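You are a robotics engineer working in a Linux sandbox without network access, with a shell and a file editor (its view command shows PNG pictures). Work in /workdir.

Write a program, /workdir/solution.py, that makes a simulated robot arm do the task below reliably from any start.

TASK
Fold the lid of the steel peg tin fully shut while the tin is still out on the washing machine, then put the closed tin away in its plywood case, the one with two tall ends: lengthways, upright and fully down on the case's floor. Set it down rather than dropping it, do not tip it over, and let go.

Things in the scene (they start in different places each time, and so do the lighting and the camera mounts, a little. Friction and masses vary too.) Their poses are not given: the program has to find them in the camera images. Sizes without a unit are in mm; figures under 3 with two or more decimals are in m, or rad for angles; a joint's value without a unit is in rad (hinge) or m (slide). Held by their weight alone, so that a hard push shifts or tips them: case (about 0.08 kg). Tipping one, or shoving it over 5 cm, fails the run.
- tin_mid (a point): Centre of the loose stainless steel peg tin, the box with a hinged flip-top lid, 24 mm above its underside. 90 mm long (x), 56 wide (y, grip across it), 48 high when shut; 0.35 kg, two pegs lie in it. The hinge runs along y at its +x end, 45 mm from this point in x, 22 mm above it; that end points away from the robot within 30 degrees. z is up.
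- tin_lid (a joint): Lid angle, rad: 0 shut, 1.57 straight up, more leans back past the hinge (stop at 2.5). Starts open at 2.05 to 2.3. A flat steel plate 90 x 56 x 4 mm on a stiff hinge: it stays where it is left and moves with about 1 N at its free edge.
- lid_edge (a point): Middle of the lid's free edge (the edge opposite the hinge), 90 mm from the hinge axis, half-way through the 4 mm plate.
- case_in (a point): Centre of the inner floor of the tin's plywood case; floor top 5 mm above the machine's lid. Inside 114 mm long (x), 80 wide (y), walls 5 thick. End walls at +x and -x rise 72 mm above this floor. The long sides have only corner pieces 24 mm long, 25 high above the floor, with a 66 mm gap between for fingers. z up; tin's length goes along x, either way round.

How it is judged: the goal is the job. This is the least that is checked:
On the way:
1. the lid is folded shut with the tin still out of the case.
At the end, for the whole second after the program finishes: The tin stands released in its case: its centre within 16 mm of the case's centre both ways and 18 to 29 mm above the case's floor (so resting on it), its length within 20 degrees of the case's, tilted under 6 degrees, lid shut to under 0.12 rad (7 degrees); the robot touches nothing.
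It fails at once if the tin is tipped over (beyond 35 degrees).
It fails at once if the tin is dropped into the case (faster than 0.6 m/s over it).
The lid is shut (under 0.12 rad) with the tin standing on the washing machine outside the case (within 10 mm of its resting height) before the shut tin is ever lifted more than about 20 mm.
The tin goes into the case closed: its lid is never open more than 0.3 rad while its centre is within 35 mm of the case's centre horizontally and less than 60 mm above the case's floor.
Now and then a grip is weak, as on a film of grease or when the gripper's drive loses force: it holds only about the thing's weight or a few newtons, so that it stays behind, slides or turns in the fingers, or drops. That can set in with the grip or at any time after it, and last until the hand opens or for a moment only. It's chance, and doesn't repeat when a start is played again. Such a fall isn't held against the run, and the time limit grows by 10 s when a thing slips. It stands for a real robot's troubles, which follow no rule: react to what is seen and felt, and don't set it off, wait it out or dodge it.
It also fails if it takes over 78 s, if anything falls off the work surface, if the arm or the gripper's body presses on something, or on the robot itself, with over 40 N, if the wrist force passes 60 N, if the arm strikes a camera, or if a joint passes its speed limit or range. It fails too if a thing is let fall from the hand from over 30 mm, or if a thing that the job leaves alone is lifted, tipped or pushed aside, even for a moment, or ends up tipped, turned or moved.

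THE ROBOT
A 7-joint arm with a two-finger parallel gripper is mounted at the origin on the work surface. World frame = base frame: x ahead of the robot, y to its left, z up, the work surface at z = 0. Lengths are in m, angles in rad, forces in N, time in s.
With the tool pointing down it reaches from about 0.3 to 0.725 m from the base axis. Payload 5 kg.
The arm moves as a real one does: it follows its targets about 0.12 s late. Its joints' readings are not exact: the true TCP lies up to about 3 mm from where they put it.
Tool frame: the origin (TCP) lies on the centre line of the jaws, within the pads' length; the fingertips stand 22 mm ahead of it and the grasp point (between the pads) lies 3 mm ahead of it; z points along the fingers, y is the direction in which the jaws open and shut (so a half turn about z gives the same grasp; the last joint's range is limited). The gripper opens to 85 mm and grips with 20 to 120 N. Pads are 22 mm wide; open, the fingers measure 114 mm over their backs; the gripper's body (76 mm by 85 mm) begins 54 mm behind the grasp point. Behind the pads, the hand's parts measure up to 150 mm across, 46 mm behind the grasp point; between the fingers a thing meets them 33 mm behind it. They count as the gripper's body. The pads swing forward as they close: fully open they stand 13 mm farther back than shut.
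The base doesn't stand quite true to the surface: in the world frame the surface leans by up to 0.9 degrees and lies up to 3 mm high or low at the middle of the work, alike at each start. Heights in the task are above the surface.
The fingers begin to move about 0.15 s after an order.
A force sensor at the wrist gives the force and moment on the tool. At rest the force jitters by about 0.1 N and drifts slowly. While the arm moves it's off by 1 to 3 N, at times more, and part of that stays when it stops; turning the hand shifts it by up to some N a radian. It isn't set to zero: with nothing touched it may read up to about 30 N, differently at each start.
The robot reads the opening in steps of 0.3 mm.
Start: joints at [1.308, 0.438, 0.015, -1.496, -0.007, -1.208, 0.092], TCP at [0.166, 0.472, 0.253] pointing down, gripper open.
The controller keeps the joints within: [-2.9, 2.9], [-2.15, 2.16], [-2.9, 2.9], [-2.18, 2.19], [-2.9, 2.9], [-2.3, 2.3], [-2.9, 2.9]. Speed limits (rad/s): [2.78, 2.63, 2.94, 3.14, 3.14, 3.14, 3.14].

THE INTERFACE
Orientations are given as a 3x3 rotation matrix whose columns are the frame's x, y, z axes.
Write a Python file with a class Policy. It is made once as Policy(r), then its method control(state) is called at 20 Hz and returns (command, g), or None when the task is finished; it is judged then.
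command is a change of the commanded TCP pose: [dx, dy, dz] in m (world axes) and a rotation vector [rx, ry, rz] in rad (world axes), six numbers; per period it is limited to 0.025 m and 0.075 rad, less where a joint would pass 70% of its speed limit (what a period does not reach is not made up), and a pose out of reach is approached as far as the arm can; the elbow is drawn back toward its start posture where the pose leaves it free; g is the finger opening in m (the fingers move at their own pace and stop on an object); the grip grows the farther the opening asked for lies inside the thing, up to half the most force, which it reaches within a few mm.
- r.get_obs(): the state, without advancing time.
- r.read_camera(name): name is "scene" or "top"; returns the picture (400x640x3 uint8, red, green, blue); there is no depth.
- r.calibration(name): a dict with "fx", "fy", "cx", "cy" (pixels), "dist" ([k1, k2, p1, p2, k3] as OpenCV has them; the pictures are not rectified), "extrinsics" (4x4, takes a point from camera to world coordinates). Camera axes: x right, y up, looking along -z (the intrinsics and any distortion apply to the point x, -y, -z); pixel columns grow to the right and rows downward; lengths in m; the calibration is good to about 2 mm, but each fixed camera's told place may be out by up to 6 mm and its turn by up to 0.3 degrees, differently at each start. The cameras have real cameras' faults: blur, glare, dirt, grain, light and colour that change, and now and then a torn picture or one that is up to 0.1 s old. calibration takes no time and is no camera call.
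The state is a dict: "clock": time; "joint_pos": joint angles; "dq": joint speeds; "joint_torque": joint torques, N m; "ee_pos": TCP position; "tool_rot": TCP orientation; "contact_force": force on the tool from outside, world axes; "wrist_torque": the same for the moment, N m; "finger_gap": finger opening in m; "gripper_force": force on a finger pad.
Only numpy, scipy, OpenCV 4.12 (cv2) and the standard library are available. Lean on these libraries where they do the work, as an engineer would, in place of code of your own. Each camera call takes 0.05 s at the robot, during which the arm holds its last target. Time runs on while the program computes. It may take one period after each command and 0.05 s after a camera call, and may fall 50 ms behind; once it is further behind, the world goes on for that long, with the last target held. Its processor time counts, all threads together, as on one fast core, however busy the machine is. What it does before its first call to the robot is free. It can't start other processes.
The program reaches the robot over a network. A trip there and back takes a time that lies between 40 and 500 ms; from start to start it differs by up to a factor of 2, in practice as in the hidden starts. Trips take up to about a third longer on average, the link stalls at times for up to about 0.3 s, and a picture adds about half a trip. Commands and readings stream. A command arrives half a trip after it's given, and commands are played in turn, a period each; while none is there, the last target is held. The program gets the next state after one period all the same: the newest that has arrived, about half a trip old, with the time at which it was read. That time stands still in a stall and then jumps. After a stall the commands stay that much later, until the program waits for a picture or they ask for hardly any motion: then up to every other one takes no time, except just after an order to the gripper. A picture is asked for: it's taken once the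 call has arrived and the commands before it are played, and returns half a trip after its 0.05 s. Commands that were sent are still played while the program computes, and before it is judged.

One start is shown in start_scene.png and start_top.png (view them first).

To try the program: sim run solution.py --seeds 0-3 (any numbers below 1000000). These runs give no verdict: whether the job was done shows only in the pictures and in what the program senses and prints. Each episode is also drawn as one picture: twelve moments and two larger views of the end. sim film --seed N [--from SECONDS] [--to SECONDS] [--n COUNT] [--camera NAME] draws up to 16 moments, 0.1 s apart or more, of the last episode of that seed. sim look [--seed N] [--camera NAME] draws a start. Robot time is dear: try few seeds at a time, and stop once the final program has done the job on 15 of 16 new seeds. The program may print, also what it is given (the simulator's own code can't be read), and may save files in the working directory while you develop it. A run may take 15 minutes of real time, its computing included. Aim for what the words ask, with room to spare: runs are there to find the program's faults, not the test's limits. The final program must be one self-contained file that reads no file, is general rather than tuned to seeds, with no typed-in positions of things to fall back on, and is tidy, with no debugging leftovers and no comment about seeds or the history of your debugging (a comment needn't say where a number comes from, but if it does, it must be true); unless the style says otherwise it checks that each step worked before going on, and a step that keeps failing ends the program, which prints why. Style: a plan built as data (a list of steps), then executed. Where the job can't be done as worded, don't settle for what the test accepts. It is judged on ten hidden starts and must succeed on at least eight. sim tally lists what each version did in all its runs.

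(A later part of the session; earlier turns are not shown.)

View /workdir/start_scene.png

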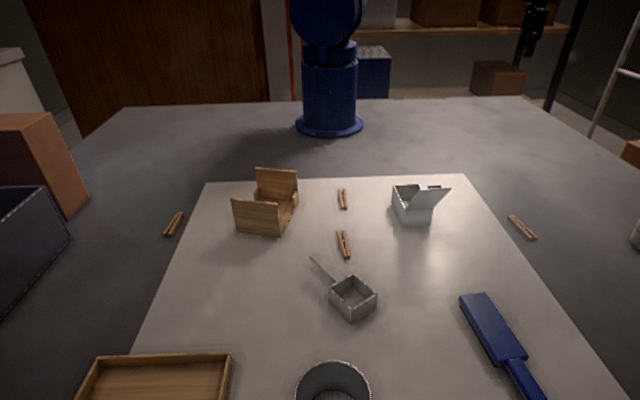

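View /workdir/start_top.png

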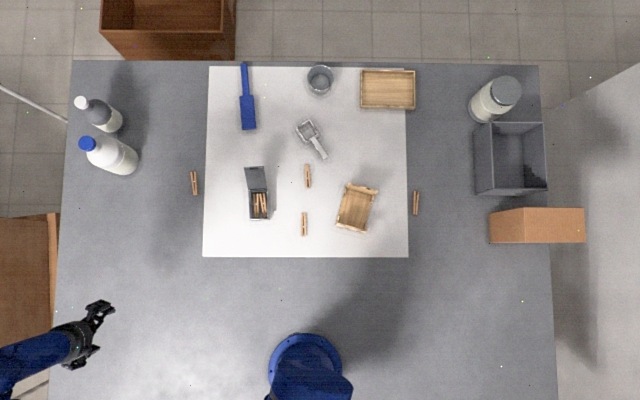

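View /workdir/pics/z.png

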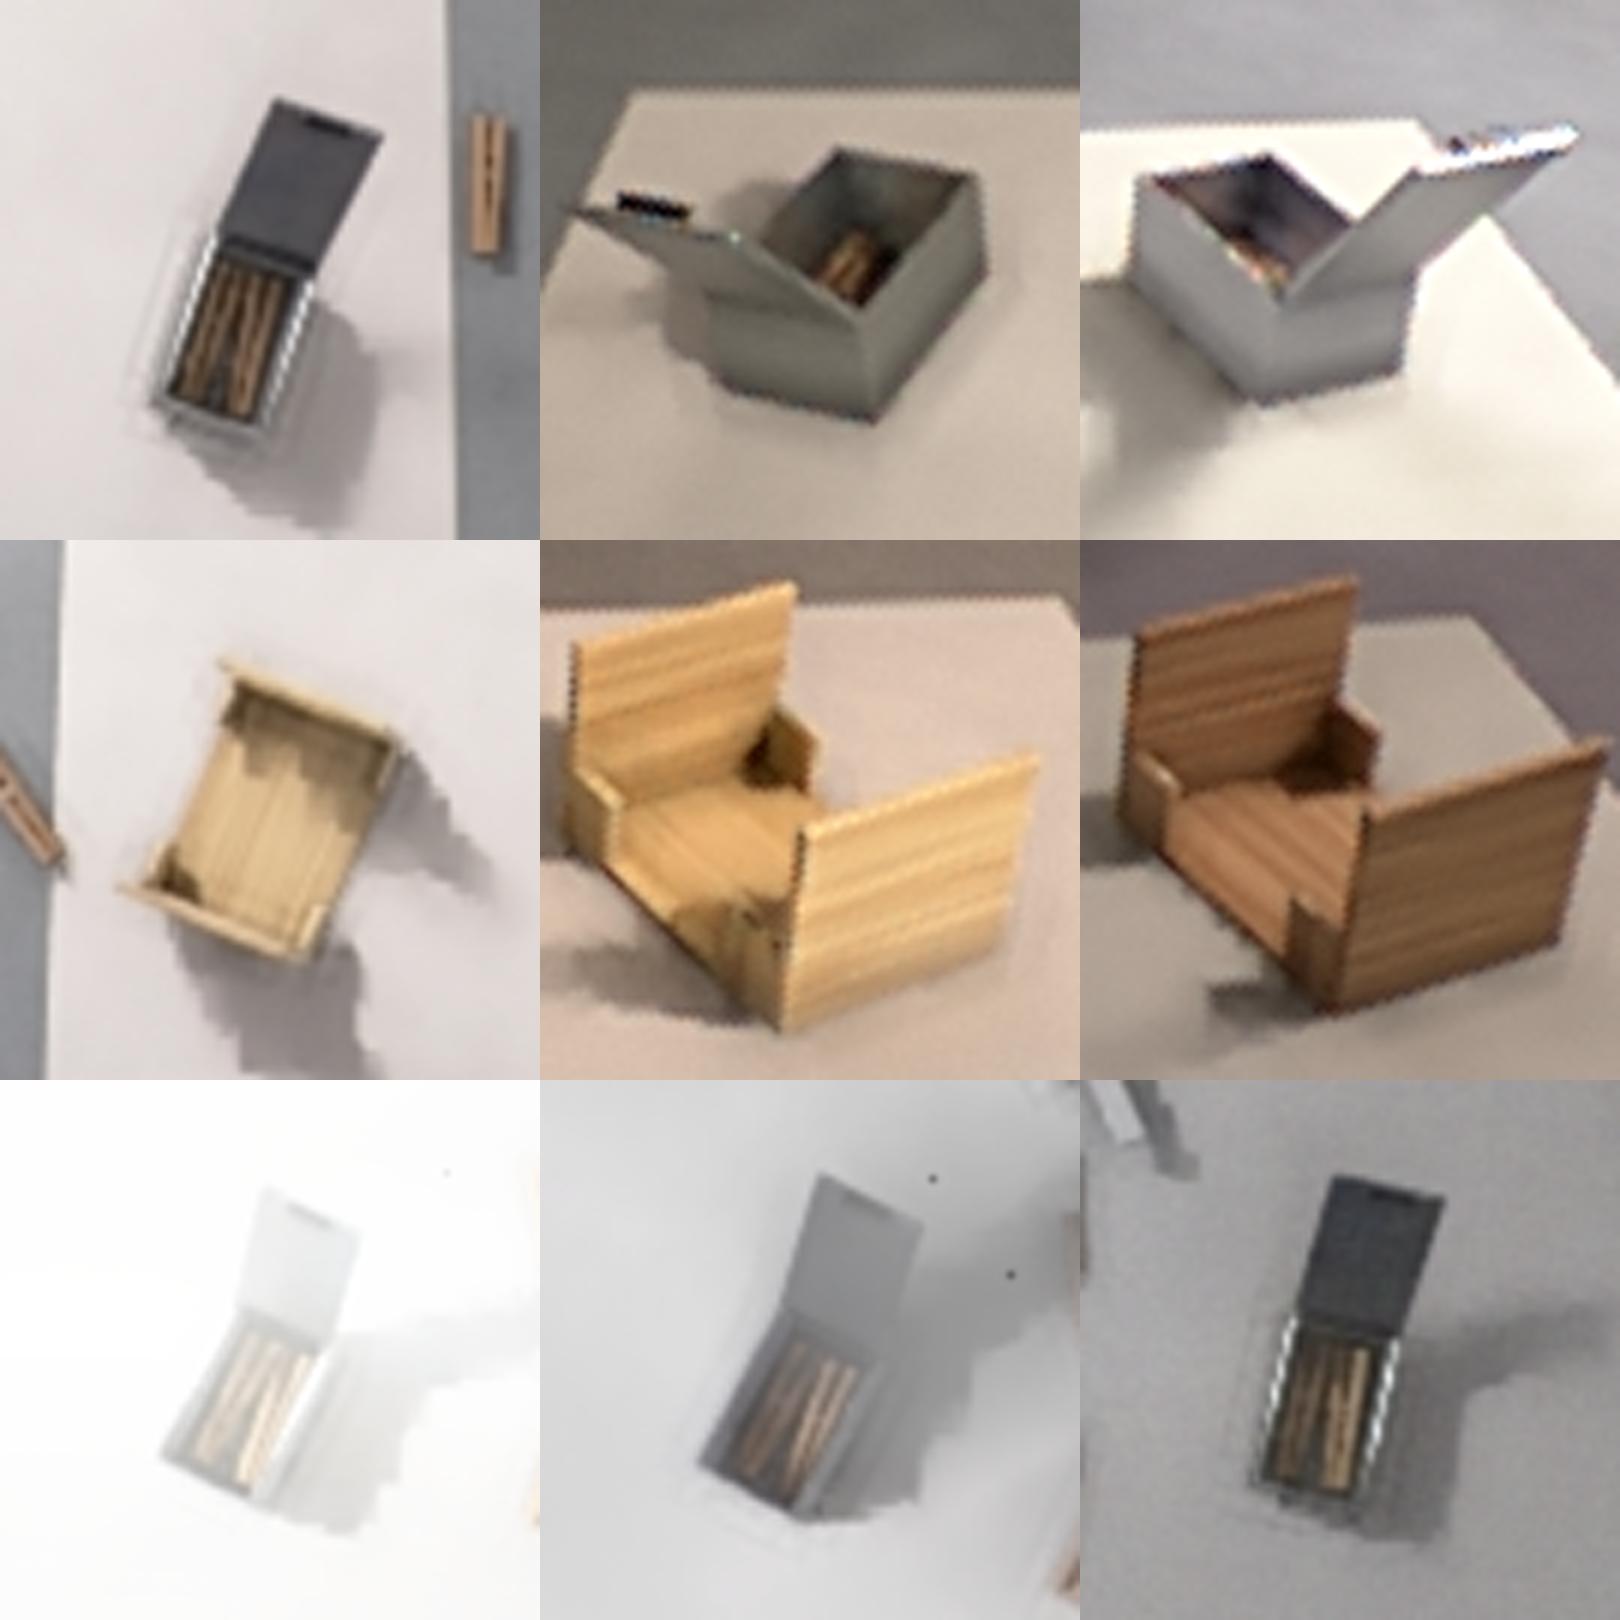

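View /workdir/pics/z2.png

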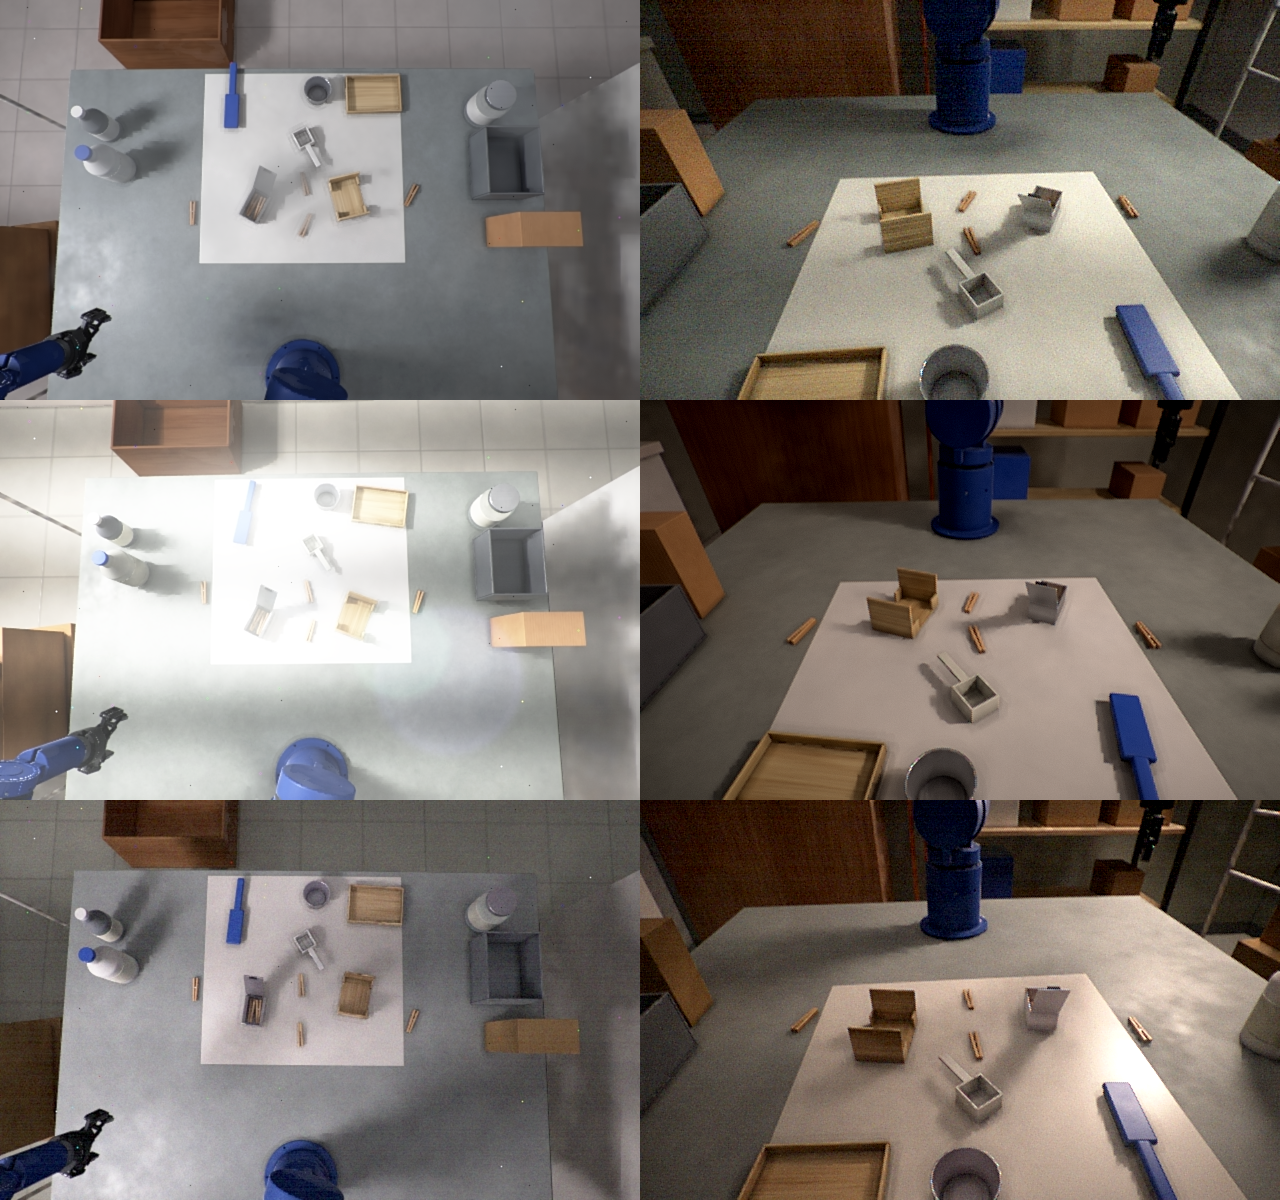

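```bash
cd /workdir; cat > vis.py <<'E'
import itertools

import cv2
import numpy as np
from scipy import ndimage, optimize
from scipy.spatial.transform import Rotation

cv2.setNumThreads(1)

# ---------------------------------------------------------------- the things
# A pose is (x, y, z, roll, pitch, yaw, lid angle); its origin is the middle of the underside.
X, Y, Z, ROLL, PITCH, YAW, LID = range(7)
TIN_LENGTH, TIN_WIDTH, TIN_HEIGHT = 0.090, 0.056, 0.048
LID_THICKNESS = 0.004
HINGE = np.array([0.045, 0.0, 0.046])
CASE_FLOOR, CASE_CORNER_TOP, CASE_WALL_TOP = 0.005, 0.030, 0.077


def rotation(pose):
    return Rotation.from_euler("xyz", pose[ROLL:LID]).as_matrix()


def to_world(pose, point):
    return pose[:3] + rotation(pose) @ point


def tin_boxes(pose):
    """The tin as boxes: (centres, orientations, half sizes)."""
    body = rotation(pose)
    lid = body @ Rotation.from_euler("y", pose[LID]).as_matrix()
    half = np.array([[TIN_LENGTH, TIN_WIDTH, TIN_HEIGHT - LID_THICKNESS],
                     [TIN_LENGTH, TIN_WIDTH, LID_THICKNESS]]) / 2
    centres = [body[:, 2] * half[0, 2], body @ HINGE - lid[:, 0] * half[1, 0]]
    return pose[:3] + centres, np.array([body, lid]), half


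def case_boxes(pose):
    """The case as boxes: floor, two end walls and four corner pieces."""
    parts = [(0, 0, 0.062, 0.045, CASE_FLOOR)]
    parts += [(0.0595 * a, 0, 0.0025, 0.045, CASE_WALL_TOP) for a in (-1, 1)]
    parts += [(0.045 * a, 0.0425 * b, 0.012, 0.0025, CASE_CORNER_TOP) for a in (-1, 1) for b in (-1, 1)]
    parts = np.array(parts) * [1, 1, 1, 1, 0.5]
    body = rotation(pose)
    return pose[:3] + parts[:, [0, 1, 4]] @ body.T, np.array([body] * len(parts)), parts[:, 2:]


# ---------------------------------------------------------------- seeing
def hidden(eye, points, boxes, reach=np.inf):
    """Whether the ray from the eye through each point meets a box (before `reach` times its distance)."""
    centres, turns, half = boxes
    start = np.einsum("bi,bij->bj", eye - centres, turns)[:, None]
    ray = (points - eye) @ turns + 1e-12
    low, high = (-half[:, None] - start) / ray, (half[:, None] - start) / ray
    enter, leave = np.minimum(low, high).max(2), np.maximum(low, high).min(2)
    return ((enter < leave) & (enter < reach)).any(0)


class Outline:
    """Points along a shape's outline as seen from one place, fixed to the shape's boxes."""

    def __init__(self, shape, pose, eye, spacing, screens=()):
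        self.shape = shape
        centres, turns, half = boxes = shape(pose)
        rows = []
        for b, axis, u, v in itertools.product(range(len(half)), range(3), (-1, 1), (-1, 1)):
            corner = np.roll([0, u, v], axis)
            facing = ((eye - centres[b]) @ turns[b] * corner > half[b]).sum()
            if facing == 1:
                count = int(round(2 * half[b, axis] / spacing))
                along = np.roll([1, 0, 0], axis)
                rows += [np.r_[b, half[b] * (corner + along * ((2 * i + 1) / count - 1)), along, corner]
                         for i in range(count)]
        rows = np.array(rows)
        self.box, self.local = rows[:, 0].astype(int), rows[:, 1:4]
        points = self.points(pose)
        along, corner = (np.einsum("nij,nj->ni", turns[self.box], rows[:, i:i + 3]) for i in (4, 7))
        outward = np.cross(along, points - eye)
        outward *= (np.sign((outward * corner).sum(1)) / np.linalg.norm(outward, axis=1))[:, None]
        keep = ~hidden(eye, points + 0.001 * outward, boxes)
        for screen in screens:
            keep &= ~hidden(eye, points, screen, reach=1.0)
        self.box, self.local, self.along, self.outward = (
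            a[keep] for a in (self.box, self.local, along, outward))

    def points(self, pose):
        centres, turns, _ = self.shape(pose)
        return centres[self.box] + np.einsum("nij,nj->ni", turns[self.box], self.local)


class Camera:
    """One camera: its rectified picture, turned into edge fields, and its projection."""

    def __init__(self, calibration):
        c = calibration
        self.matrix = np.array([[c["fx"], 0, c["cx"]], [0, c["fy"], c["cy"]], [0, 0, 1]])
        self.distortion = np.asarray(c["dist"], float)
        extrinsics = np.asarray(c["extrinsics"], float)
        self.eye = extrinsics[:3, 3].copy()
        self.rays = self.matrix @ np.diag([1, -1, -1]) @ extrinsics[:3, :3].T
        self.edges = {}

    def load(self, frames):
        """Keep, for each shape, the gradient of a quantity that is lower on it than around it."""
        picture = np.median(frames, axis=0).astype(np.float32)
        picture = np.log(cv2.undistort(picture, self.matrix, self.distortion) + 20)
        cues = {tin_boxes: picture.mean(2), case_boxes: picture[..., 2] - picture[..., 0]}
        self.edges = {shape: [self.gradient(cue, blur) for blur in (1.5, 0.8)] for shape, cue in cues.items()}

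    @staticmethod
    def gradient(cue, blur):
        """The gradient, scaled by the contrast nearby so that glare and dim light matter little."""
        smooth = cv2.GaussianBlur(cue, (0, 0), blur)
        field = np.dstack([cv2.Sobel(smooth, cv2.CV_32F, *order) for order in ((1, 0), (0, 1))])
        size = np.linalg.norm(field, axis=2)
        scale = 0.5 * size + cv2.GaussianBlur(size, (0, 0), 6) + np.median(size[::4, ::4]) + 1e-3
        return 0.5 * field / scale[..., None]

    def project(self, points):
        pixels = (points - self.eye) @ self.rays.T
        return pixels[..., :2] / pixels[..., 2:]

    def normals(self, outline, points):
        """The outline's outward unit normals in the picture."""
        here = self.project(points)
        along = self.project(points + 1e-3 * outline.along) - here
        outward = self.project(points + 1e-3 * outline.outward) - here
        normals = along[:, ::-1] * [1, -1]
        return normals * (np.sign((normals * outward).sum(1)) / np.linalg.norm(normals, axis=1))[:, None]

    def strength(self, shape, pixels, normals, fine):
        """Edge strength across the normals, at pixels given as (rows, points, 2)."""
        field = cv2.remap(self.edges[shape][fine], pixels.astype(np.float32), None, cv2.INTER_LINEAR)
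        nx, ny = normals.astype(np.float32).T
        across = field[..., 0] * nx + field[..., 1] * ny
        along = field[..., 0] * ny - field[..., 1] * nx
        return np.maximum(across, -0.5 * across) - 0.5 * np.abs(along)


def search(cameras, shape, tiles, variants, count, screens=()):
    """The best few poses on a grid: each variant (a pose at the origin) is slid over each tile."""
    steps = np.arange(-TILE / 2, TILE / 2 + 1e-6, GRID)
    shifts = np.array([(a, b, 0) for a in steps for b in steps])
    found = []
    for variant, tile in itertools.product(variants, tiles):
        pose = variant + np.r_[tile, np.zeros(5)]
        total = 0
        for camera in cameras:
            outline = Outline(shape, pose, camera.eye, 0.012, screens)
            points = outline.points(pose)
            if len(points):
                score = camera.strength(shape, camera.project(points + shifts[:, None]),
                                        camera.normals(outline, points), fine=False).mean(1)
                total += ndimage.maximum_filter(score.reshape(len(steps), -1), 3).ravel() + 0.3 * score
        best = np.argmax(total)
        found.append((total[best], pose + np.r_[shifts[best], np.zeros(4)]))
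    found.sort(key=lambda item: -item[0])
    return [pose for _, pose in found[:count]]


TILE, GRID = 0.14, 0.005


def refine(cameras, shape, guess, spread, eye_spread, screens=()):
    """Fit a pose, and a small shift of each camera, to the edges: (match, pose, shifts)."""
    sigma = np.r_[spread, np.full(3 * len(cameras), eye_spread)]
    state = np.zeros(len(sigma))

    def unpack(state):
        values = state * sigma
        return guess + values[:7], values[7:].reshape(-1, 3)

    def residuals(state):
        pose, shifts = unpack(state)
        misses = [weight * ((camera.project(outline.points(pose) - shift) - target) * normals).sum(1)
                  for (camera, outline, target, normals, weight), shift in zip(matches, shifts)]
        return np.concatenate(misses + [state])

    for reach in (4.0, 3.0, 2.0, 1.5, 1.0):
        pose, shifts = unpack(state)
        offsets = np.linspace(-1.5 * reach, 1.5 * reach, 25)
        matches, scores = [], []
        for camera, shift in zip(cameras, shifts):
            outline = Outline(shape, pose, camera.eye + shift, 0.005, screens)
            points = outline.points(pose) - shift
            pixels, normals = camera.project(points), camera.normals(outline, points)
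            profile = camera.strength(shape, pixels + offsets[:, None, None] * normals, normals, fine=True)
            peaks = profile * (profile >= ndimage.maximum_filter1d(profile, 3, axis=0))
            peaks *= np.exp(-0.5 * (offsets / reach) ** 2)[:, None] ** 2
            weight = np.sqrt(peaks.max(0).clip(0))
            matches.append((camera, outline, pixels + offsets[peaks.argmax(0), None] * normals, normals, weight))
            scores.append(profile[len(offsets) // 2].mean())
        state = optimize.least_squares(residuals, state, method="lm", max_nfev=40).x
    return (scores, *unpack(state))
E
cat > tv.py <<'E'
import pickle,sys,time
from vis import *
np.set_printoptions(precision=4,suppress=True,linewidth=200)
def draw(cam,frames,items,h=45,s=4):
    im=cv2.undistort(np.median(frames,0).astype(np.uint8),cam.matrix,cam.distortion)[...,::-1]
    out=[]
    for shape,pose,sh in items:
        c=cam.project(pose[:3]+[0.01,0,0.04]).astype(int)
        cr=cv2.resize(cv2.getRectSubPix(im.copy(),(2*h+1,2*h+1),tuple(map(float,c))),None,fx=s,fy=s,interpolation=cv2.INTER_CUBIC)
        o=Outline(shape,pose,cam.eye,0.005)
        for p in (cam.project(o.points(pose)-sh)-c+h+.5)*s-.5: cv2.circle(cr,tuple(np.round(p).astype(int)),1,(0,0,255),-1)
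        out.append(cr)
    return out
if __name__=='__main__':
  rows=[]
  tiles=[(x,y) for x in(.37,.51,.65) for y in np.arange(-.28,.29,.14)]
  for i in range(14):
    d=pickle.load(open(f'data/s{i}.pkl','rb'))
    cams=[Camera(d['cal'][n]) for n in('top','scene')]
    t=time.process_time()
    for c,n in zip(cams,('top','scene')): c.load(d['img'][n])
    res=[]
    for shape,var,sp in((tin_boxes,[np.array([0,0,0,0,0,a,2.18]) for a in np.radians(np.arange(-56,57,8))],[.02,.02,.003,.005,.005,.2,.15]),(case_boxes,[np.array([0,0,0,0,0,a,0]) for a in np.radians(np.arange(-90,90,10))],[.02,.02,.003,.005,.005,.2,0])):
        cand=search(cams,shape,tiles,var,4);t1=time.process_time()
        fits=[refine(cams,shape,c,sp,.004) for c in cand]
        b=max(fits,key=lambda f:sum(f[0]));res.append((shape,b))
        print(i,np.round(b[0],2),b[1],np.round(b[2].ravel()*1e3,1),[round(float(sum(f[0])),2) for f in fits],round(t1-t,1),round(time.process_time()-t1,1));t=time.process_time()
    rows.append(np.hstack(sum([draw(c,d['img'][n],[(s,b[1],b[2][k]) for s,b in res],s=3) for k,(c,n) in enumerate(zip(cams,('top','scene')))],[])))
  cv2.imwrite('pics/fit.png',np.hstack([np.vstack(rows[:7]),np.vstack(rows[7:])]))
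E
OMP_NUM_THREADS=1 python3 tv.py
```

View /workdir/pics/fit.png

```text
0 [0.37 0.31] [ 0.5032  0.1407  0.0018  0.0001  0.0005 -0.4914  2.2687] [-3.2 -0.9  0.4  3.3  0.8 -3.6] [0.68, 0.68, 0.52, 0.36] 1.5 0.2
0 [0.48 0.45] [ 0.5217 -0.1388 -0.0023 -0.0002 -0.0051  0.2293  0.    ] [-7.3 -1.4  2.5  7.4  1.5  1.6] [0.93, 0.93, 0.79, 0.68] 2.9 0.4
1 [0.44 0.49] [ 0.4836 -0.1718 -0.0043  0.0034 -0.0017  0.4365  2.0454] [ 0.7 -5.6  2.7 -0.4  5.5  4.9] [0.92, 0.83, 0.94, 0.71] 1.5 0.2
1 [0.48 0.54] [ 0.4877  0.2006 -0.0021  0.0013  0.002  -0.0846  0.    ] [ 1.9 -4.3  2.9 -1.8  4.7  0.9] [1.02, 1.02, 1.02, 1.01] 2.9 0.4
2 [0.44 0.42] [ 0.4775  0.1408 -0.      0.0004  0.0003 -0.3678  2.1883] [ 0.9  0.4  1.  -0.8 -0.6 -1. ] [0.85, 0.85, 0.79, 0.85] 1.5 0.2
2 [0.45 0.5 ] [ 0.5077 -0.1515 -0.0046  0.0015 -0.0013 -0.4553  0.    ] [-8.1  1.4  0.3  8.4 -1.3  7.8] [0.95, 0.95, 0.95, 0.95] 2.8 0.3
3 [0.43 0.45] [ 0.4686 -0.1769 -0.0015  0.0014 -0.0007  0.0845  2.0421] [-0.4  1.5  0.   0.5 -1.4  2.6] [0.88, 0.89, 0.8, 0.79] 1.4 0.2
3 [0.4  0.53] [ 0.4533  0.1382 -0.0034  0.0014 -0.0017 -0.3313  0.    ] [-5.6  3.   0.7  5.6 -2.9  5.3] [0.93, 0.93, 0.92, 0.93] 2.8 0.4
4 [0.41 0.44] [ 0.5218  0.1581  0.0002 -0.0004  0.0008 -0.4023  2.1649] [-0.1  1.1  1.2  0.1 -1.4 -1.5] [0.82, 0.85, 0.82, 0.76] 1.4 0.2
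4 [0.46 0.51] [ 0.5007 -0.1816 -0.0029  0.0033  0.0007 -0.3342  0.    ] [-3.2 -0.4  0.2  3.4  0.4  4.9] [0.97, 0.97, 0.97, 0.43] 2.8 0.3
5 [0.46 0.41] [ 0.4655 -0.1798 -0.0027  0.0019 -0.0004 -0.2431  2.2409] [-0.7 -2.2  3.3  1.   2.4  1.4] [0.87, 0.87, 0.87, 0.82] 1.5 0.3
5 [0.41 0.44] [ 0.5101  0.1855 -0.0017 -0.0007 -0.0003 -0.4483  0.    ] [-3.2 -0.4  1.2  3.2  0.2  1.9] [0.84, 0.85, 0.84, 0.75] 3.0 0.4
6 [0.31 0.33] [ 0.4938  0.1454 -0.001  -0.0003  0.0001 -0.1334  2.0418] [ 0.8  0.8  0.8 -1.  -0.8  0.9] [0.63, 0.48, 0.6, 0.4] 1.5 0.2
6 [0.45 0.48] [ 0.5348 -0.1622 -0.005   0.0005 -0.0019 -0.1679  0.    ] [-3.6  0.8  2.4  4.  -0.9  6.5] [0.93, 0.93, 0.93, 0.39] 2.8 0.3
7 [0.47 0.44] [ 0.483  -0.1409 -0.0024 -0.0018 -0.0006 -0.2822  2.141 ] [-1.7  2.1  2.9  1.8 -1.9  1.4] [0.89, 0.9, 0.9, 0.58] 1.4 0.2
7 [0.47 0.55] [ 0.4935  0.1936 -0.0028 -0.0006 -0.0009  0.3268  0.    ] [-5.7  3.8  2.3  5.8 -3.9  2.7] [1.01, 1.01, 1.01, 0.46] 2.8 0.4
8 [0.41 0.4 ] [ 0.4768  0.1986 -0.0038  0.001  -0.002   0.2808  2.1756] [-1.   1.5  2.   1.2 -1.3  4.7] [0.81, 0.81, 0.81, 0.76] 1.5 0.3
8 [0.47 0.51] [ 0.5266 -0.182  -0.0054  0.0019 -0.0016 -0.1407  0.    ] [-3.7  1.2  1.   4.1 -1.1  8.6] [0.98, 0.97, 0.97, 0.42] 2.8 0.4
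9 [0.41 0.43] [ 0.5168 -0.1333 -0.0006  0.0016 -0.0013  0.2347  2.1823] [-0.9 -1.1  0.2  1.   1.2  0.9] [0.84, 0.84, 0.73, 0.68] 1.4 0.2
9 [0.42 0.49] [ 0.52    0.1442 -0.0012  0.0016 -0.0018  0.4361  0.    ] [-6.4  0.2  2.6  6.4 -0.4 -0.6] [0.91, 0.91, 0.91, 0.91] 2.8 0.4
10 [0.41 0.44] [ 0.5272  0.1375 -0.0013  0.0009 -0.0003 -0.359   2.2586] [-0.8  2.9  1.2  1.1 -2.8  1.1] [0.85, 0.84, 0.83, 0.85] 1.5 0.2
10 [0.41 0.51] [ 0.4973 -0.199  -0.0038 -0.0003 -0.0026  0.3436  0.    ] [-2.   1.6  1.9  2.1 -1.2  4.8] [0.92, 0.91, 0.92, 0.74] 2.9 0.4
11 [0.29 0.35] [ 0.454   0.1571 -0.0016  0.0009 -0.0001 -0.471   2.1746] [ 1.  -0.4  1.2 -1.   0.5  1.6] [0.63, 0.56, 0.63, 0.5] 1.5 0.2
11 [0.48 0.52] [ 0.4631 -0.1395 -0.0049  0.0018 -0.0013 -0.3761  0.    ] [-4.  -1.4  2.2  4.2  1.8  6.5] [1.0, 1.0, 1.0, 0.44] 2.8 0.3
12 [0.45 0.38] [ 0.4933 -0.1884 -0.0033  0.0014  0.0001 -0.3773  2.1926] [-0.1 -2.2  3.   0.4  2.1  2.9] [0.83, 0.8, 0.83, 0.77] 1.4 0.2
12 [0.38 0.51] [ 0.47    0.1979 -0.002  -0.0006 -0.0021 -0.382   0.    ] [ 0.7 -2.3  1.6 -0.6  2.4  2. ] [0.89, 0.89, 0.88, 0.76] 2.9 0.4
13 [0.37 0.43] [ 0.4656 -0.1332 -0.001  -0.0015 -0.0014 -0.2224  2.304 ] [-1.2  0.5 -0.2  1.4 -0.6  2. ] [0.77, 0.8, 0.78, 0.59] 1.4 0.2
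13 [0.39 0.5 ] [ 0.5158  0.1921 -0.0027 -0.0003 -0.0033 -0.4928  0.    ] [-8.5 -0.2  0.6  8.7  0.1  4.2] [0.89, 0.89, 0.89, 0.65] 2.9 0.4
```

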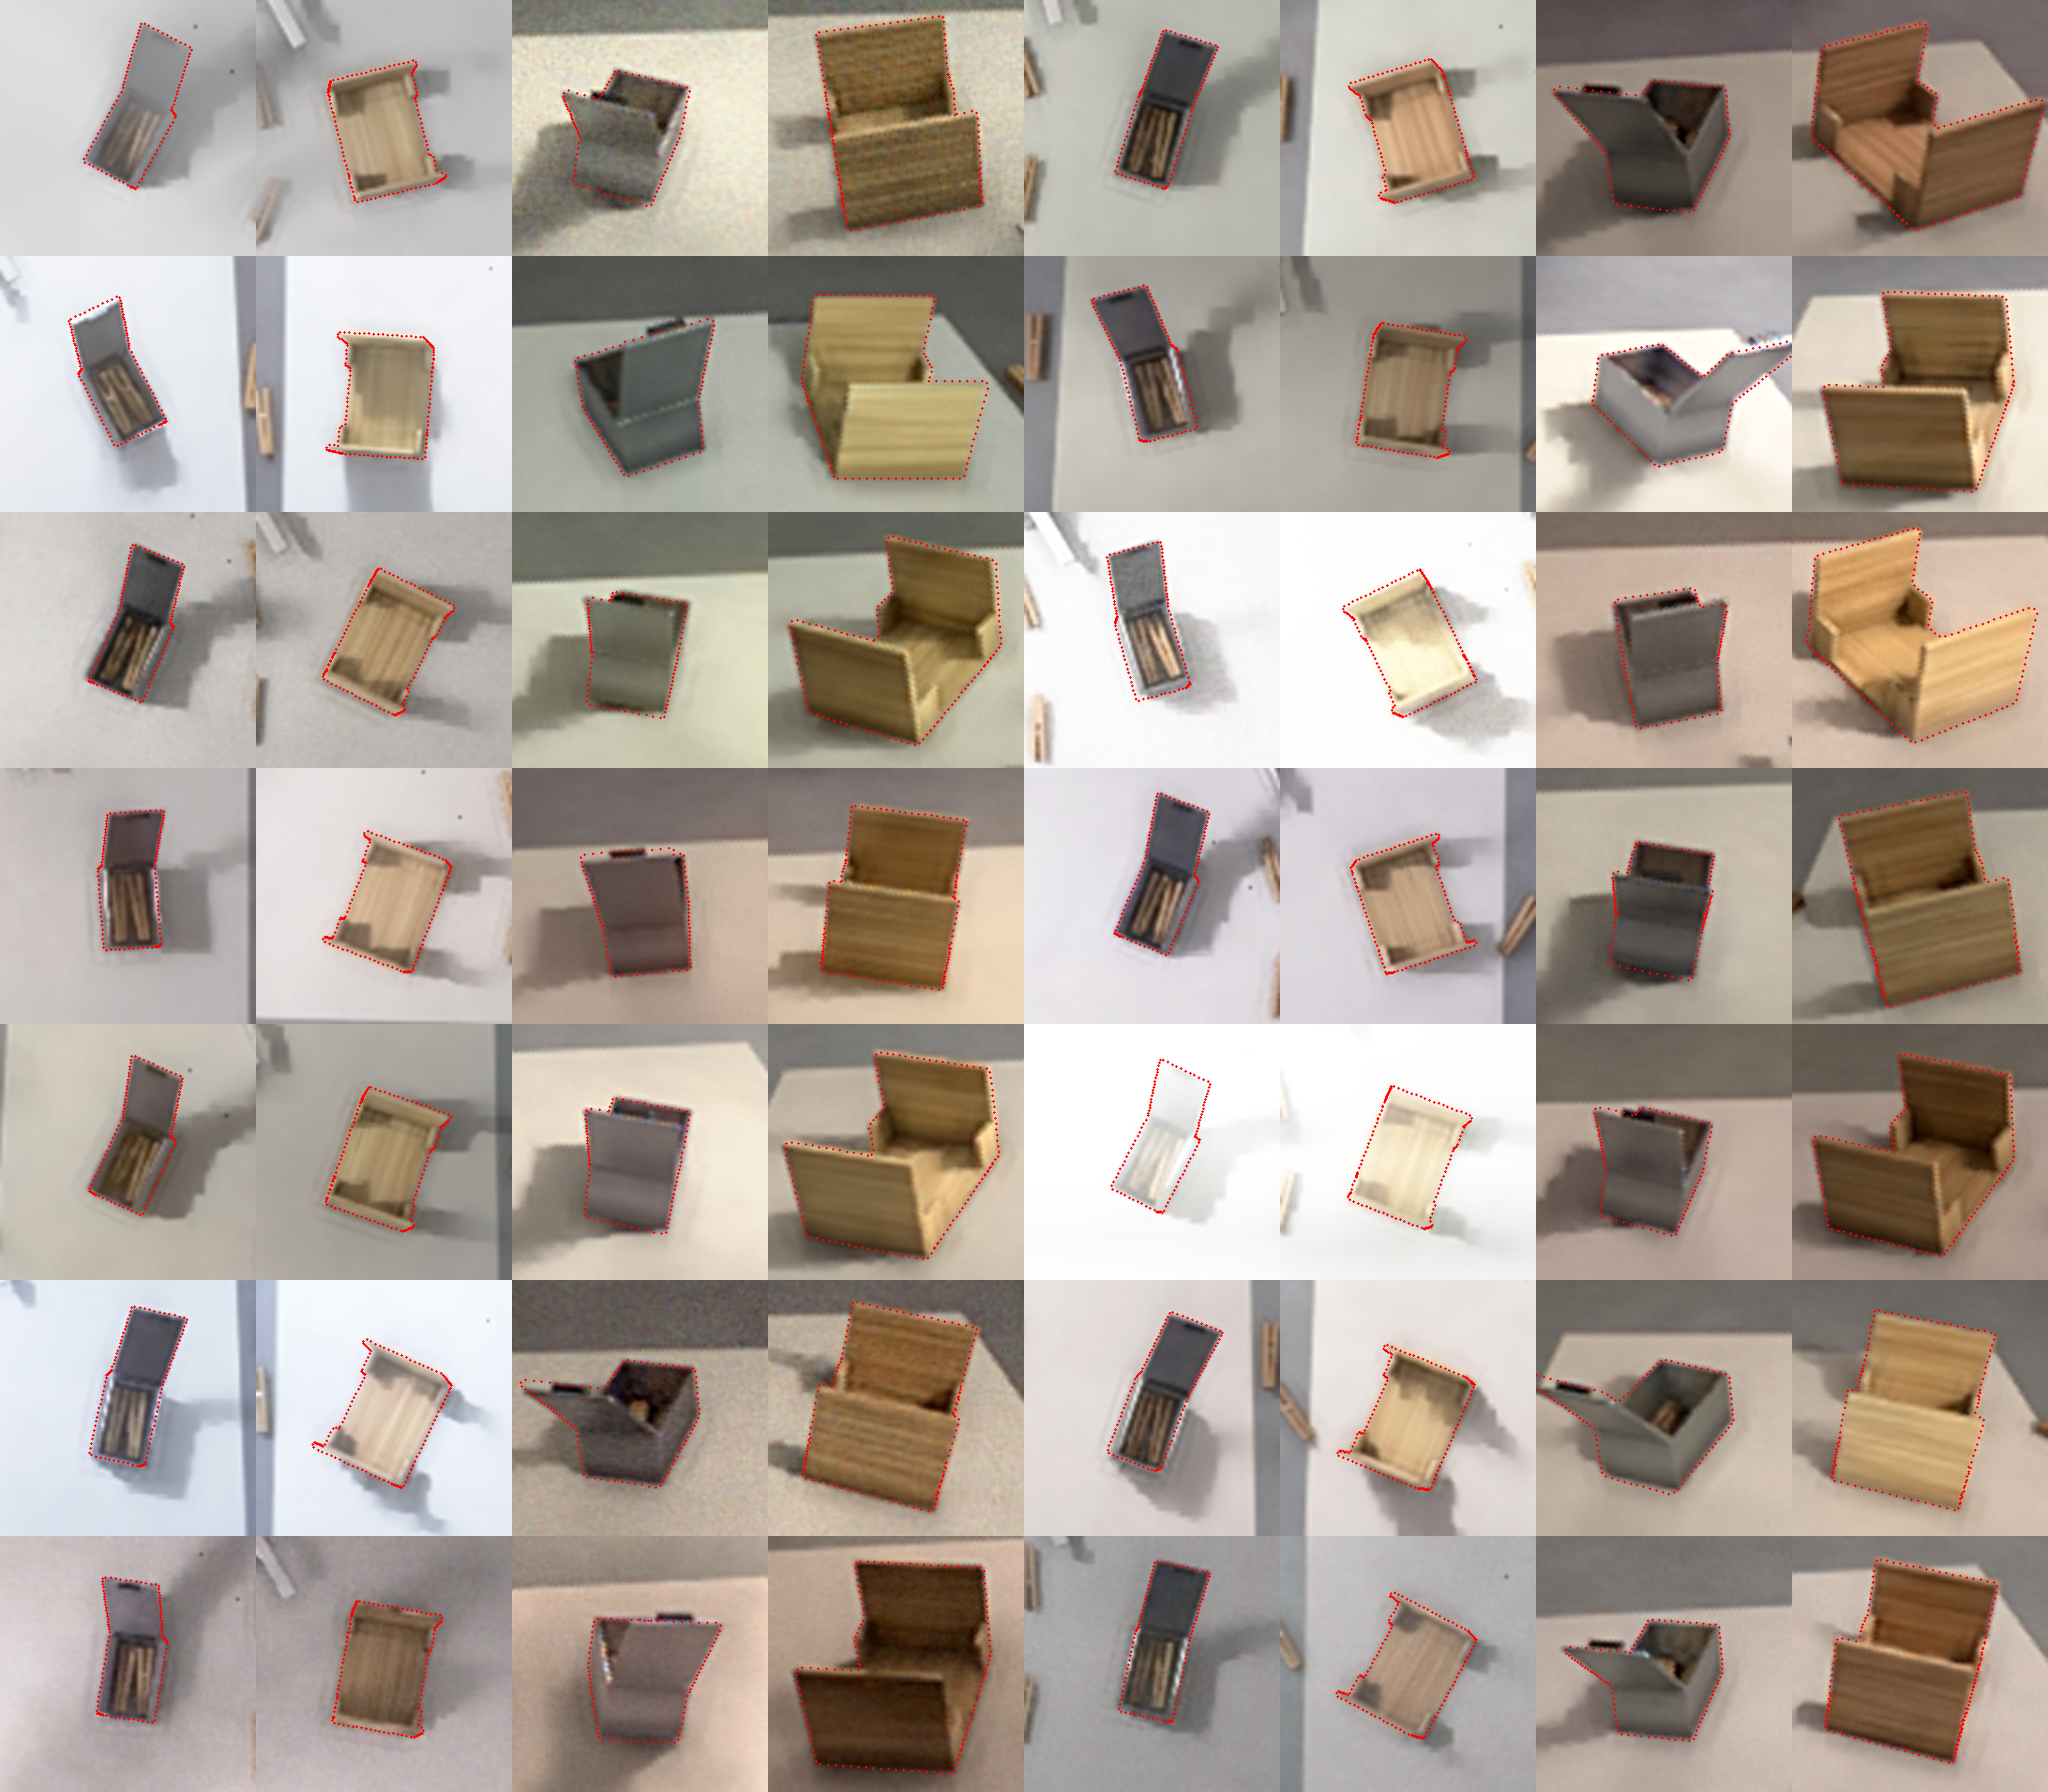

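```bash
cd /workdir; python3 - <<'E'
s=open('vis.py').read()
i=s.index('TILE, GRID = 0.14')
s=s[:i].rstrip()+'''


def refine(cameras, things, eye_spread, screens=()):
    """Fit things, given as (shape, guess, spread), and a small shift of each camera to the edges.

    Returns each thing's match (about 0.4 for a clear outline), the poses and the shifts.
    """
    views = list(itertools.product(range(len(things)), range(len(cameras))))
    guesses = np.array([guess for _, guess, _ in things])
    sigma = np.r_[np.ravel([spread for *_, spread in things]),
                  np.full(3 * len(cameras), eye_spread), np.full(len(views), EDGE_BLEED)]
    state = np.zeros(len(sigma))

    def unpack(state):
        changes, shifts, bleeds = np.split(state * sigma, [guesses.size, len(sigma) - len(views)])
        return guesses + changes.reshape(-1, 7), shifts.reshape(-1, 3), bleeds

    def residuals(state):
        poses, shifts, bleeds = unpack(state)
        misses = []
        for (t, c), bleed, (outline, edge, normals, weight) in zip(views, bleeds, pairs):
            pixels = cameras[c].project(outline.points(poses[t]) - shifts[c])
            misses.append(weight * (((pixels - edge) * normals).sum(1) + bleed))
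        return np.concatenate(misses + [state])

    for reach in (3.0, 2.0, 1.5, 1.0, 0.8):
        poses, shifts, bleeds = unpack(state)
        offsets = np.linspace(-2 * reach, 2 * reach, 25)
        pairs, matches = [], np.zeros(len(things))
        for (t, c), bleed in zip(views, bleeds):
            camera, shape = cameras[c], things[t][0]
            outline = Outline(shape, poses[t], camera.eye + shifts[c], 0.005, screens)
            points = outline.points(poses[t]) - shifts[c]
            normals = camera.normals(outline, points)
            pixels = camera.project(points) + (offsets + bleed)[:, None, None] * normals
            profile = camera.strength(shape, pixels, normals, fine=True)
            peaks = profile * (profile >= ndimage.maximum_filter1d(profile, 3, axis=0))
            peaks *= np.exp(-0.5 * (offsets / reach) ** 2)[:, None]
            edge = pixels[peaks.argmax(0), np.arange(len(points))]
            pairs.append((outline, edge, normals, 1.5 * np.sqrt(peaks.max(0).clip(0))))
            matches[t] += profile[len(offsets) // 2].mean() / len(cameras)
        state -= np.linalg.lstsq(optimize.approx_fprime(state, residuals, 1e-3), residuals(state), rcond=None)[0]
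    return (matches, *unpack(state)[:2])
'''
s=s.replace('# ---------------------------------------------------------------- seeing\n','''# ---------------------------------------------------------------- seeing
TILE, GRID = 0.14, 0.005    # the search slides an outline over a tile in steps of the grid
EDGE_BLEED = 0.5            # pixels by which blur and glare may grow or shrink an outline


''')
open('vis.py','w').write(s)
s=open('tv.py').read()
s=s.replace("fits=[refine(cams,shape,c,sp,.004) for c in cand]","fits=[refine(cams,[(shape,c,sp)],.004) for c in cand]")
s=s.replace("res.append((shape,b))","res.append((shape,b[1][0],sp))")
s=s.replace("    rows.append(","    m,P,S=refine(cams,res,.004);print('  J',m,P[:,[0,1,2,5,6]].ravel(),S.ravel()*1e3)\n    rows.append(").replace("[(s,b[1],b[2][k]) for s,b in res]","[(r[0],p,S[k]) for r,p in zip(res,P)]")
open('tv.py','w').write(s)
E
OMP_NUM_THREADS=1 python3 tv.py
```

```text
0 [0.34] [[ 0.5037  0.1405  0.0021  0.0004  0.0009 -0.4908  2.2675]] [-2.8 -1.   0.5  2.9  1.  -4.2] [0.34, 0.34, 0.26, 0.2] 1.5 0.1
0 [0.46] [[ 0.5238 -0.1384 -0.0006 -0.0028 -0.0085  0.2278  0.    ]] [-4.6 -1.3  1.3  4.5  1.4 -0.2] [0.46, 0.46, 0.39, 0.35] 2.8 0.3
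  J [0.3422 0.4612] [ 0.503   0.1411  0.0028 -0.4917  2.2744  0.5252 -0.1384 -0.0014  0.228   0.    ] [-3.6895 -1.0552  2.7096  3.6631  1.0303 -2.6075]
1 [0.48] [[ 0.4842 -0.173  -0.0045  0.002  -0.0008  0.4648  2.0341]] [ 1.6 -4.7  2.6 -1.4  4.6  5.4] [0.48, 0.42, 0.48, 0.41] 1.5 0.1
1 [0.51] [[ 0.4879  0.1995 -0.0008  0.0028  0.006  -0.0832  0.    ]] [ 3.2 -4.3  0.3 -3.1  4.3  1.1] [0.51, 0.51, 0.51, 0.51] 2.8 0.3
  J [0.4896 0.5098] [ 0.4862 -0.1722 -0.0054  0.4658  1.9841  0.4875  0.1999 -0.0014 -0.0822  0.    ] [ 2.7005 -4.4017  1.8213 -2.7671  4.3583  0.8322]
2 [0.42] [[ 0.4768  0.1409 -0.0001 -0.0002 -0.0001 -0.3623  2.2021]] [ 0.8  0.4  0.7 -0.6 -0.7 -0.5] [0.42, 0.42, 0.41, 0.42] 1.4 0.1
2 [0.48] [[ 0.5135 -0.1505 -0.002   0.0046 -0.0002 -0.4459  0.    ]] [-2.1  2.5  1.2  2.1 -2.5  2.4] [0.48, 0.48, 0.48, 0.48] 2.9 0.3
  J [0.4266 0.4777] [ 0.4726  0.1422 -0.0013 -0.3632  2.2018  0.5118 -0.1506 -0.0027 -0.448   0.    ] [-3.4753  1.9701 -0.9424  3.7125 -2.0186  4.2166]
3 [0.46] [[ 0.4689 -0.1758 -0.0017  0.0032 -0.0004  0.064   2.0611]] [ 0.6  1.4 -0.2 -0.5 -1.4  3.2] [0.46, 0.46, 0.42, 0.41] 1.4 0.1
3 [0.46] [[ 0.458   0.1366 -0.0012  0.0029 -0.001  -0.3312  0.    ]] [-0.8  1.7  0.8  0.6 -1.5  1.5] [0.46, 0.46, 0.46, 0.46] 2.8 0.2
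  J [0.4636 0.4596] [ 0.4682 -0.1761 -0.0041  0.0669  2.0623  0.4584  0.1364 -0.0006 -0.3311  0.    ] [-0.4106  1.5515  1.3582  0.4202 -1.5343  1.7633]
4 [0.42] [[ 0.5221  0.1579  0.0004 -0.0021  0.0018 -0.3998  2.1693]] [ 0.5  0.8  1.  -0.5 -1.2 -1.8] [0.42, 0.42, 0.41, 0.4] 1.4 0.1
4 [0.49] [[ 0.5039 -0.1807 -0.0014  0.0071  0.0039 -0.3299  0.    ]] [ 0.3  0.4  0.9 -0.3 -0.4  1.6] [0.49, 0.49, 0.49, 0.22] 2.7 0.2
  J [0.4139 0.487 ] [ 0.522   0.1585  0.0015 -0.4053  2.1707  0.5043 -0.1808 -0.0034 -0.3327  0.    ] [ 0.2362  0.7434  2.3637 -0.2476 -0.7658 -0.7466]
5 [0.45] [[ 0.4658 -0.1792 -0.0016  0.0057 -0.0007 -0.2437  2.2511]] [ 0.1 -2.3  1.3  0.3  2.5  1.5] [0.44, 0.44, 0.45, 0.43] 1.4 0.1
5 [0.42] [[ 0.5118  0.1841  0.0001 -0.0014  0.0012 -0.4474  0.    ]] [-0.6 -1.  -1.   0.6  0.8  0.8] [0.42, 0.42, 0.42, 0.37] 2.9 0.3
  J [0.4408 0.4231] [ 0.4655 -0.1799 -0.0032 -0.2293  2.2678  0.5129  0.1841  0.0007 -0.4484  0.    ] [ 0.2062 -1.5176  2.077  -0.2407  1.5476 -0.2085]
6 [0.31] [[ 0.4931  0.1467 -0.0005  0.002  -0.0007 -0.1452  2.0643]] [ 1.2 -0.6 -0.1 -1.4  0.5  1.1] [0.31, 0.27, 0.3, 0.2] 1.5 0.1
6 [0.47] [[ 0.5387 -0.1607 -0.002   0.0031  0.0014 -0.1688  0.    ]] [ 1.2  1.4  1.  -1.1 -1.4  2.5] [0.47, 0.47, 0.47, 0.2] 3.0 0.3
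  J [0.3126 0.468 ] [ 0.4933  0.1457 -0.0004 -0.1382  2.0262  0.5376 -0.1608 -0.0035 -0.1696  0.    ] [ 0.136   1.1966 -0.11   -0.1027 -1.1497  2.6206]
7 [0.48] [[ 0.4836 -0.1402 -0.001  -0.0024 -0.0006 -0.2842  2.1587]] [-0.1  1.7  1.1  0.1 -1.7  0.8] [0.48, 0.48, 0.48, 0.28] 1.5 0.1
7 [0.51] [[ 0.4979  0.1908 -0.0006 -0.     -0.002   0.3214  0.    ]] [-0.6  2.1  2.3  0.5 -2.2 -1.2] [0.51, 0.51, 0.51, 0.23] 2.9 0.3
  J [0.4783 0.5092] [ 0.484  -0.1405 -0.0028 -0.2855  2.1602  0.4982  0.1908 -0.0002  0.3207  0.    ] [-0.3671  2.0034  3.449   0.3411 -1.9921 -1.0582]
8 [0.43] [[ 0.4789  0.1979 -0.0021  0.0022 -0.0025  0.2801  2.1722]] [ 1.   1.4  0.5 -1.  -1.1  3.3] [0.42, 0.42, 0.43, 0.4] 1.5 0.1
8 [0.49] [[ 0.5306 -0.181  -0.0031  0.0041  0.0002 -0.1358  0.    ]] [ 0.9  2.   0.5 -0.7 -2.   5.1] [0.49, 0.49, 0.48, 0.22] 3.0 0.3
  J [0.4261 0.4869] [ 0.4776  0.1983 -0.0028  0.2853  2.1761  0.5296 -0.1812 -0.0052 -0.1383  0.    ] [-0.3826  1.8848  0.3405  0.4749 -1.8912  4.5133]
9 [0.43] [[ 0.5219 -0.1344 -0.0002 -0.0016 -0.0029  0.2639  2.1389]] [-2.8  0.1  0.4  2.7 -0.1 -0.1] [0.43, 0.41, 0.37, 0.33] 1.5 0.1
9 [0.46] [[ 0.521   0.1433  0.0001  0.0024 -0.0078  0.4256  0.    ]] [-4.2  0.2  0.6  4.2 -0.4 -0.9] [0.46, 0.46, 0.46, 0.46] 2.9 0.3
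  J [0.4303 0.4585] [ 0.5215 -0.1346 -0.0017  0.2615  2.1408  0.5214  0.1435  0.0008  0.4234  0.    ] [-4.0774  0.1451  1.7328  4.0779 -0.1476 -0.182 ]
10 [0.43] [[ 0.5272  0.1379 -0.0001  0.0035 -0.0008 -0.3582  2.2855]] [ 0.1  2.5  0.   0.1 -2.4  0.2] [0.43, 0.43, 0.37, 0.43] 1.4 0.1
10 [0.46] [[ 0.499  -0.1986 -0.0026 -0.0025 -0.005   0.3446  0.    ]] [-0.4  1.7  0.7  0.4 -1.5  3.9] [0.46, 0.45, 0.45, 0.36] 2.9 0.2
  J [0.4363 0.4563] [ 0.5274  0.138   0.0006 -0.3561  2.2908  0.5005 -0.1989 -0.0048  0.3453  0.    ] [ 0.1378  2.2403  2.5625 -0.2064 -2.2368  0.2314]
11 [0.34] [[ 0.4529  0.158  -0.0013  0.0022 -0.0008 -0.4681  2.2147]] [ 1.2 -0.5 -0.  -1.1  0.6  2.4] [0.33, 0.3, 0.34, 0.25] 1.4 0.1
11 [0.5] [[ 0.4665 -0.139  -0.0032  0.0045 -0.0019 -0.3717  0.    ]] [-0.1 -1.3  2.3  0.2  1.2  3.4] [0.5, 0.5, 0.5, 0.22] 2.7 0.2
  J [0.3376 0.4954] [ 0.4526  0.1585 -0.0027 -0.4668  2.2178  0.4671 -0.1389 -0.0042 -0.3666  0.    ] [ 0.5158 -0.847   2.6955 -0.5272  0.8252  1.4979]
12 [0.43] [[ 0.4925 -0.1897 -0.0026 -0.0004 -0.0003 -0.3375  2.204 ]] [ 0.8 -0.2  1.6 -0.7  0.2  3.1] [0.42, 0.43, 0.42, 0.4] 1.4 0.1
12 [0.44] [[ 0.4698  0.1977 -0.0019 -0.0009 -0.0049 -0.3798  0.    ]] [ 0.6 -2.1  0.9 -0.4  2.2  2.5] [0.44, 0.44, 0.44, 0.39] 2.7 0.2
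  J [0.4272 0.4446] [ 0.4898 -0.19   -0.0047 -0.3462  2.221   0.4677  0.1985 -0.0027 -0.3787  0.    ] [-1.6486 -1.2743  0.2968  1.8357  1.2549  4.8815]
13 [0.42] [[ 0.4698 -0.1321 -0.0003 -0.0009 -0.0014 -0.2472  2.288 ]] [-1.   0.   0.3  1.2  0.1  0.1] [0.42, 0.41, 0.41, 0.3] 1.5 0.1
13 [0.44] [[ 0.5203  0.1901 -0.0007  0.0031 -0.0051 -0.4958  0.    ]] [-4.1 -1.7  0.8  4.1  1.7  0.4] [0.44, 0.44, 0.44, 0.31] 2.9 0.3
  J [0.4104 0.4403] [ 0.4643 -0.133  -0.0029 -0.2425  2.2995  0.5185  0.1905  0.0006 -0.4975  0.    ] [-5.5966 -0.4167 -2.2239  5.8887  0.4382  4.5554]
```

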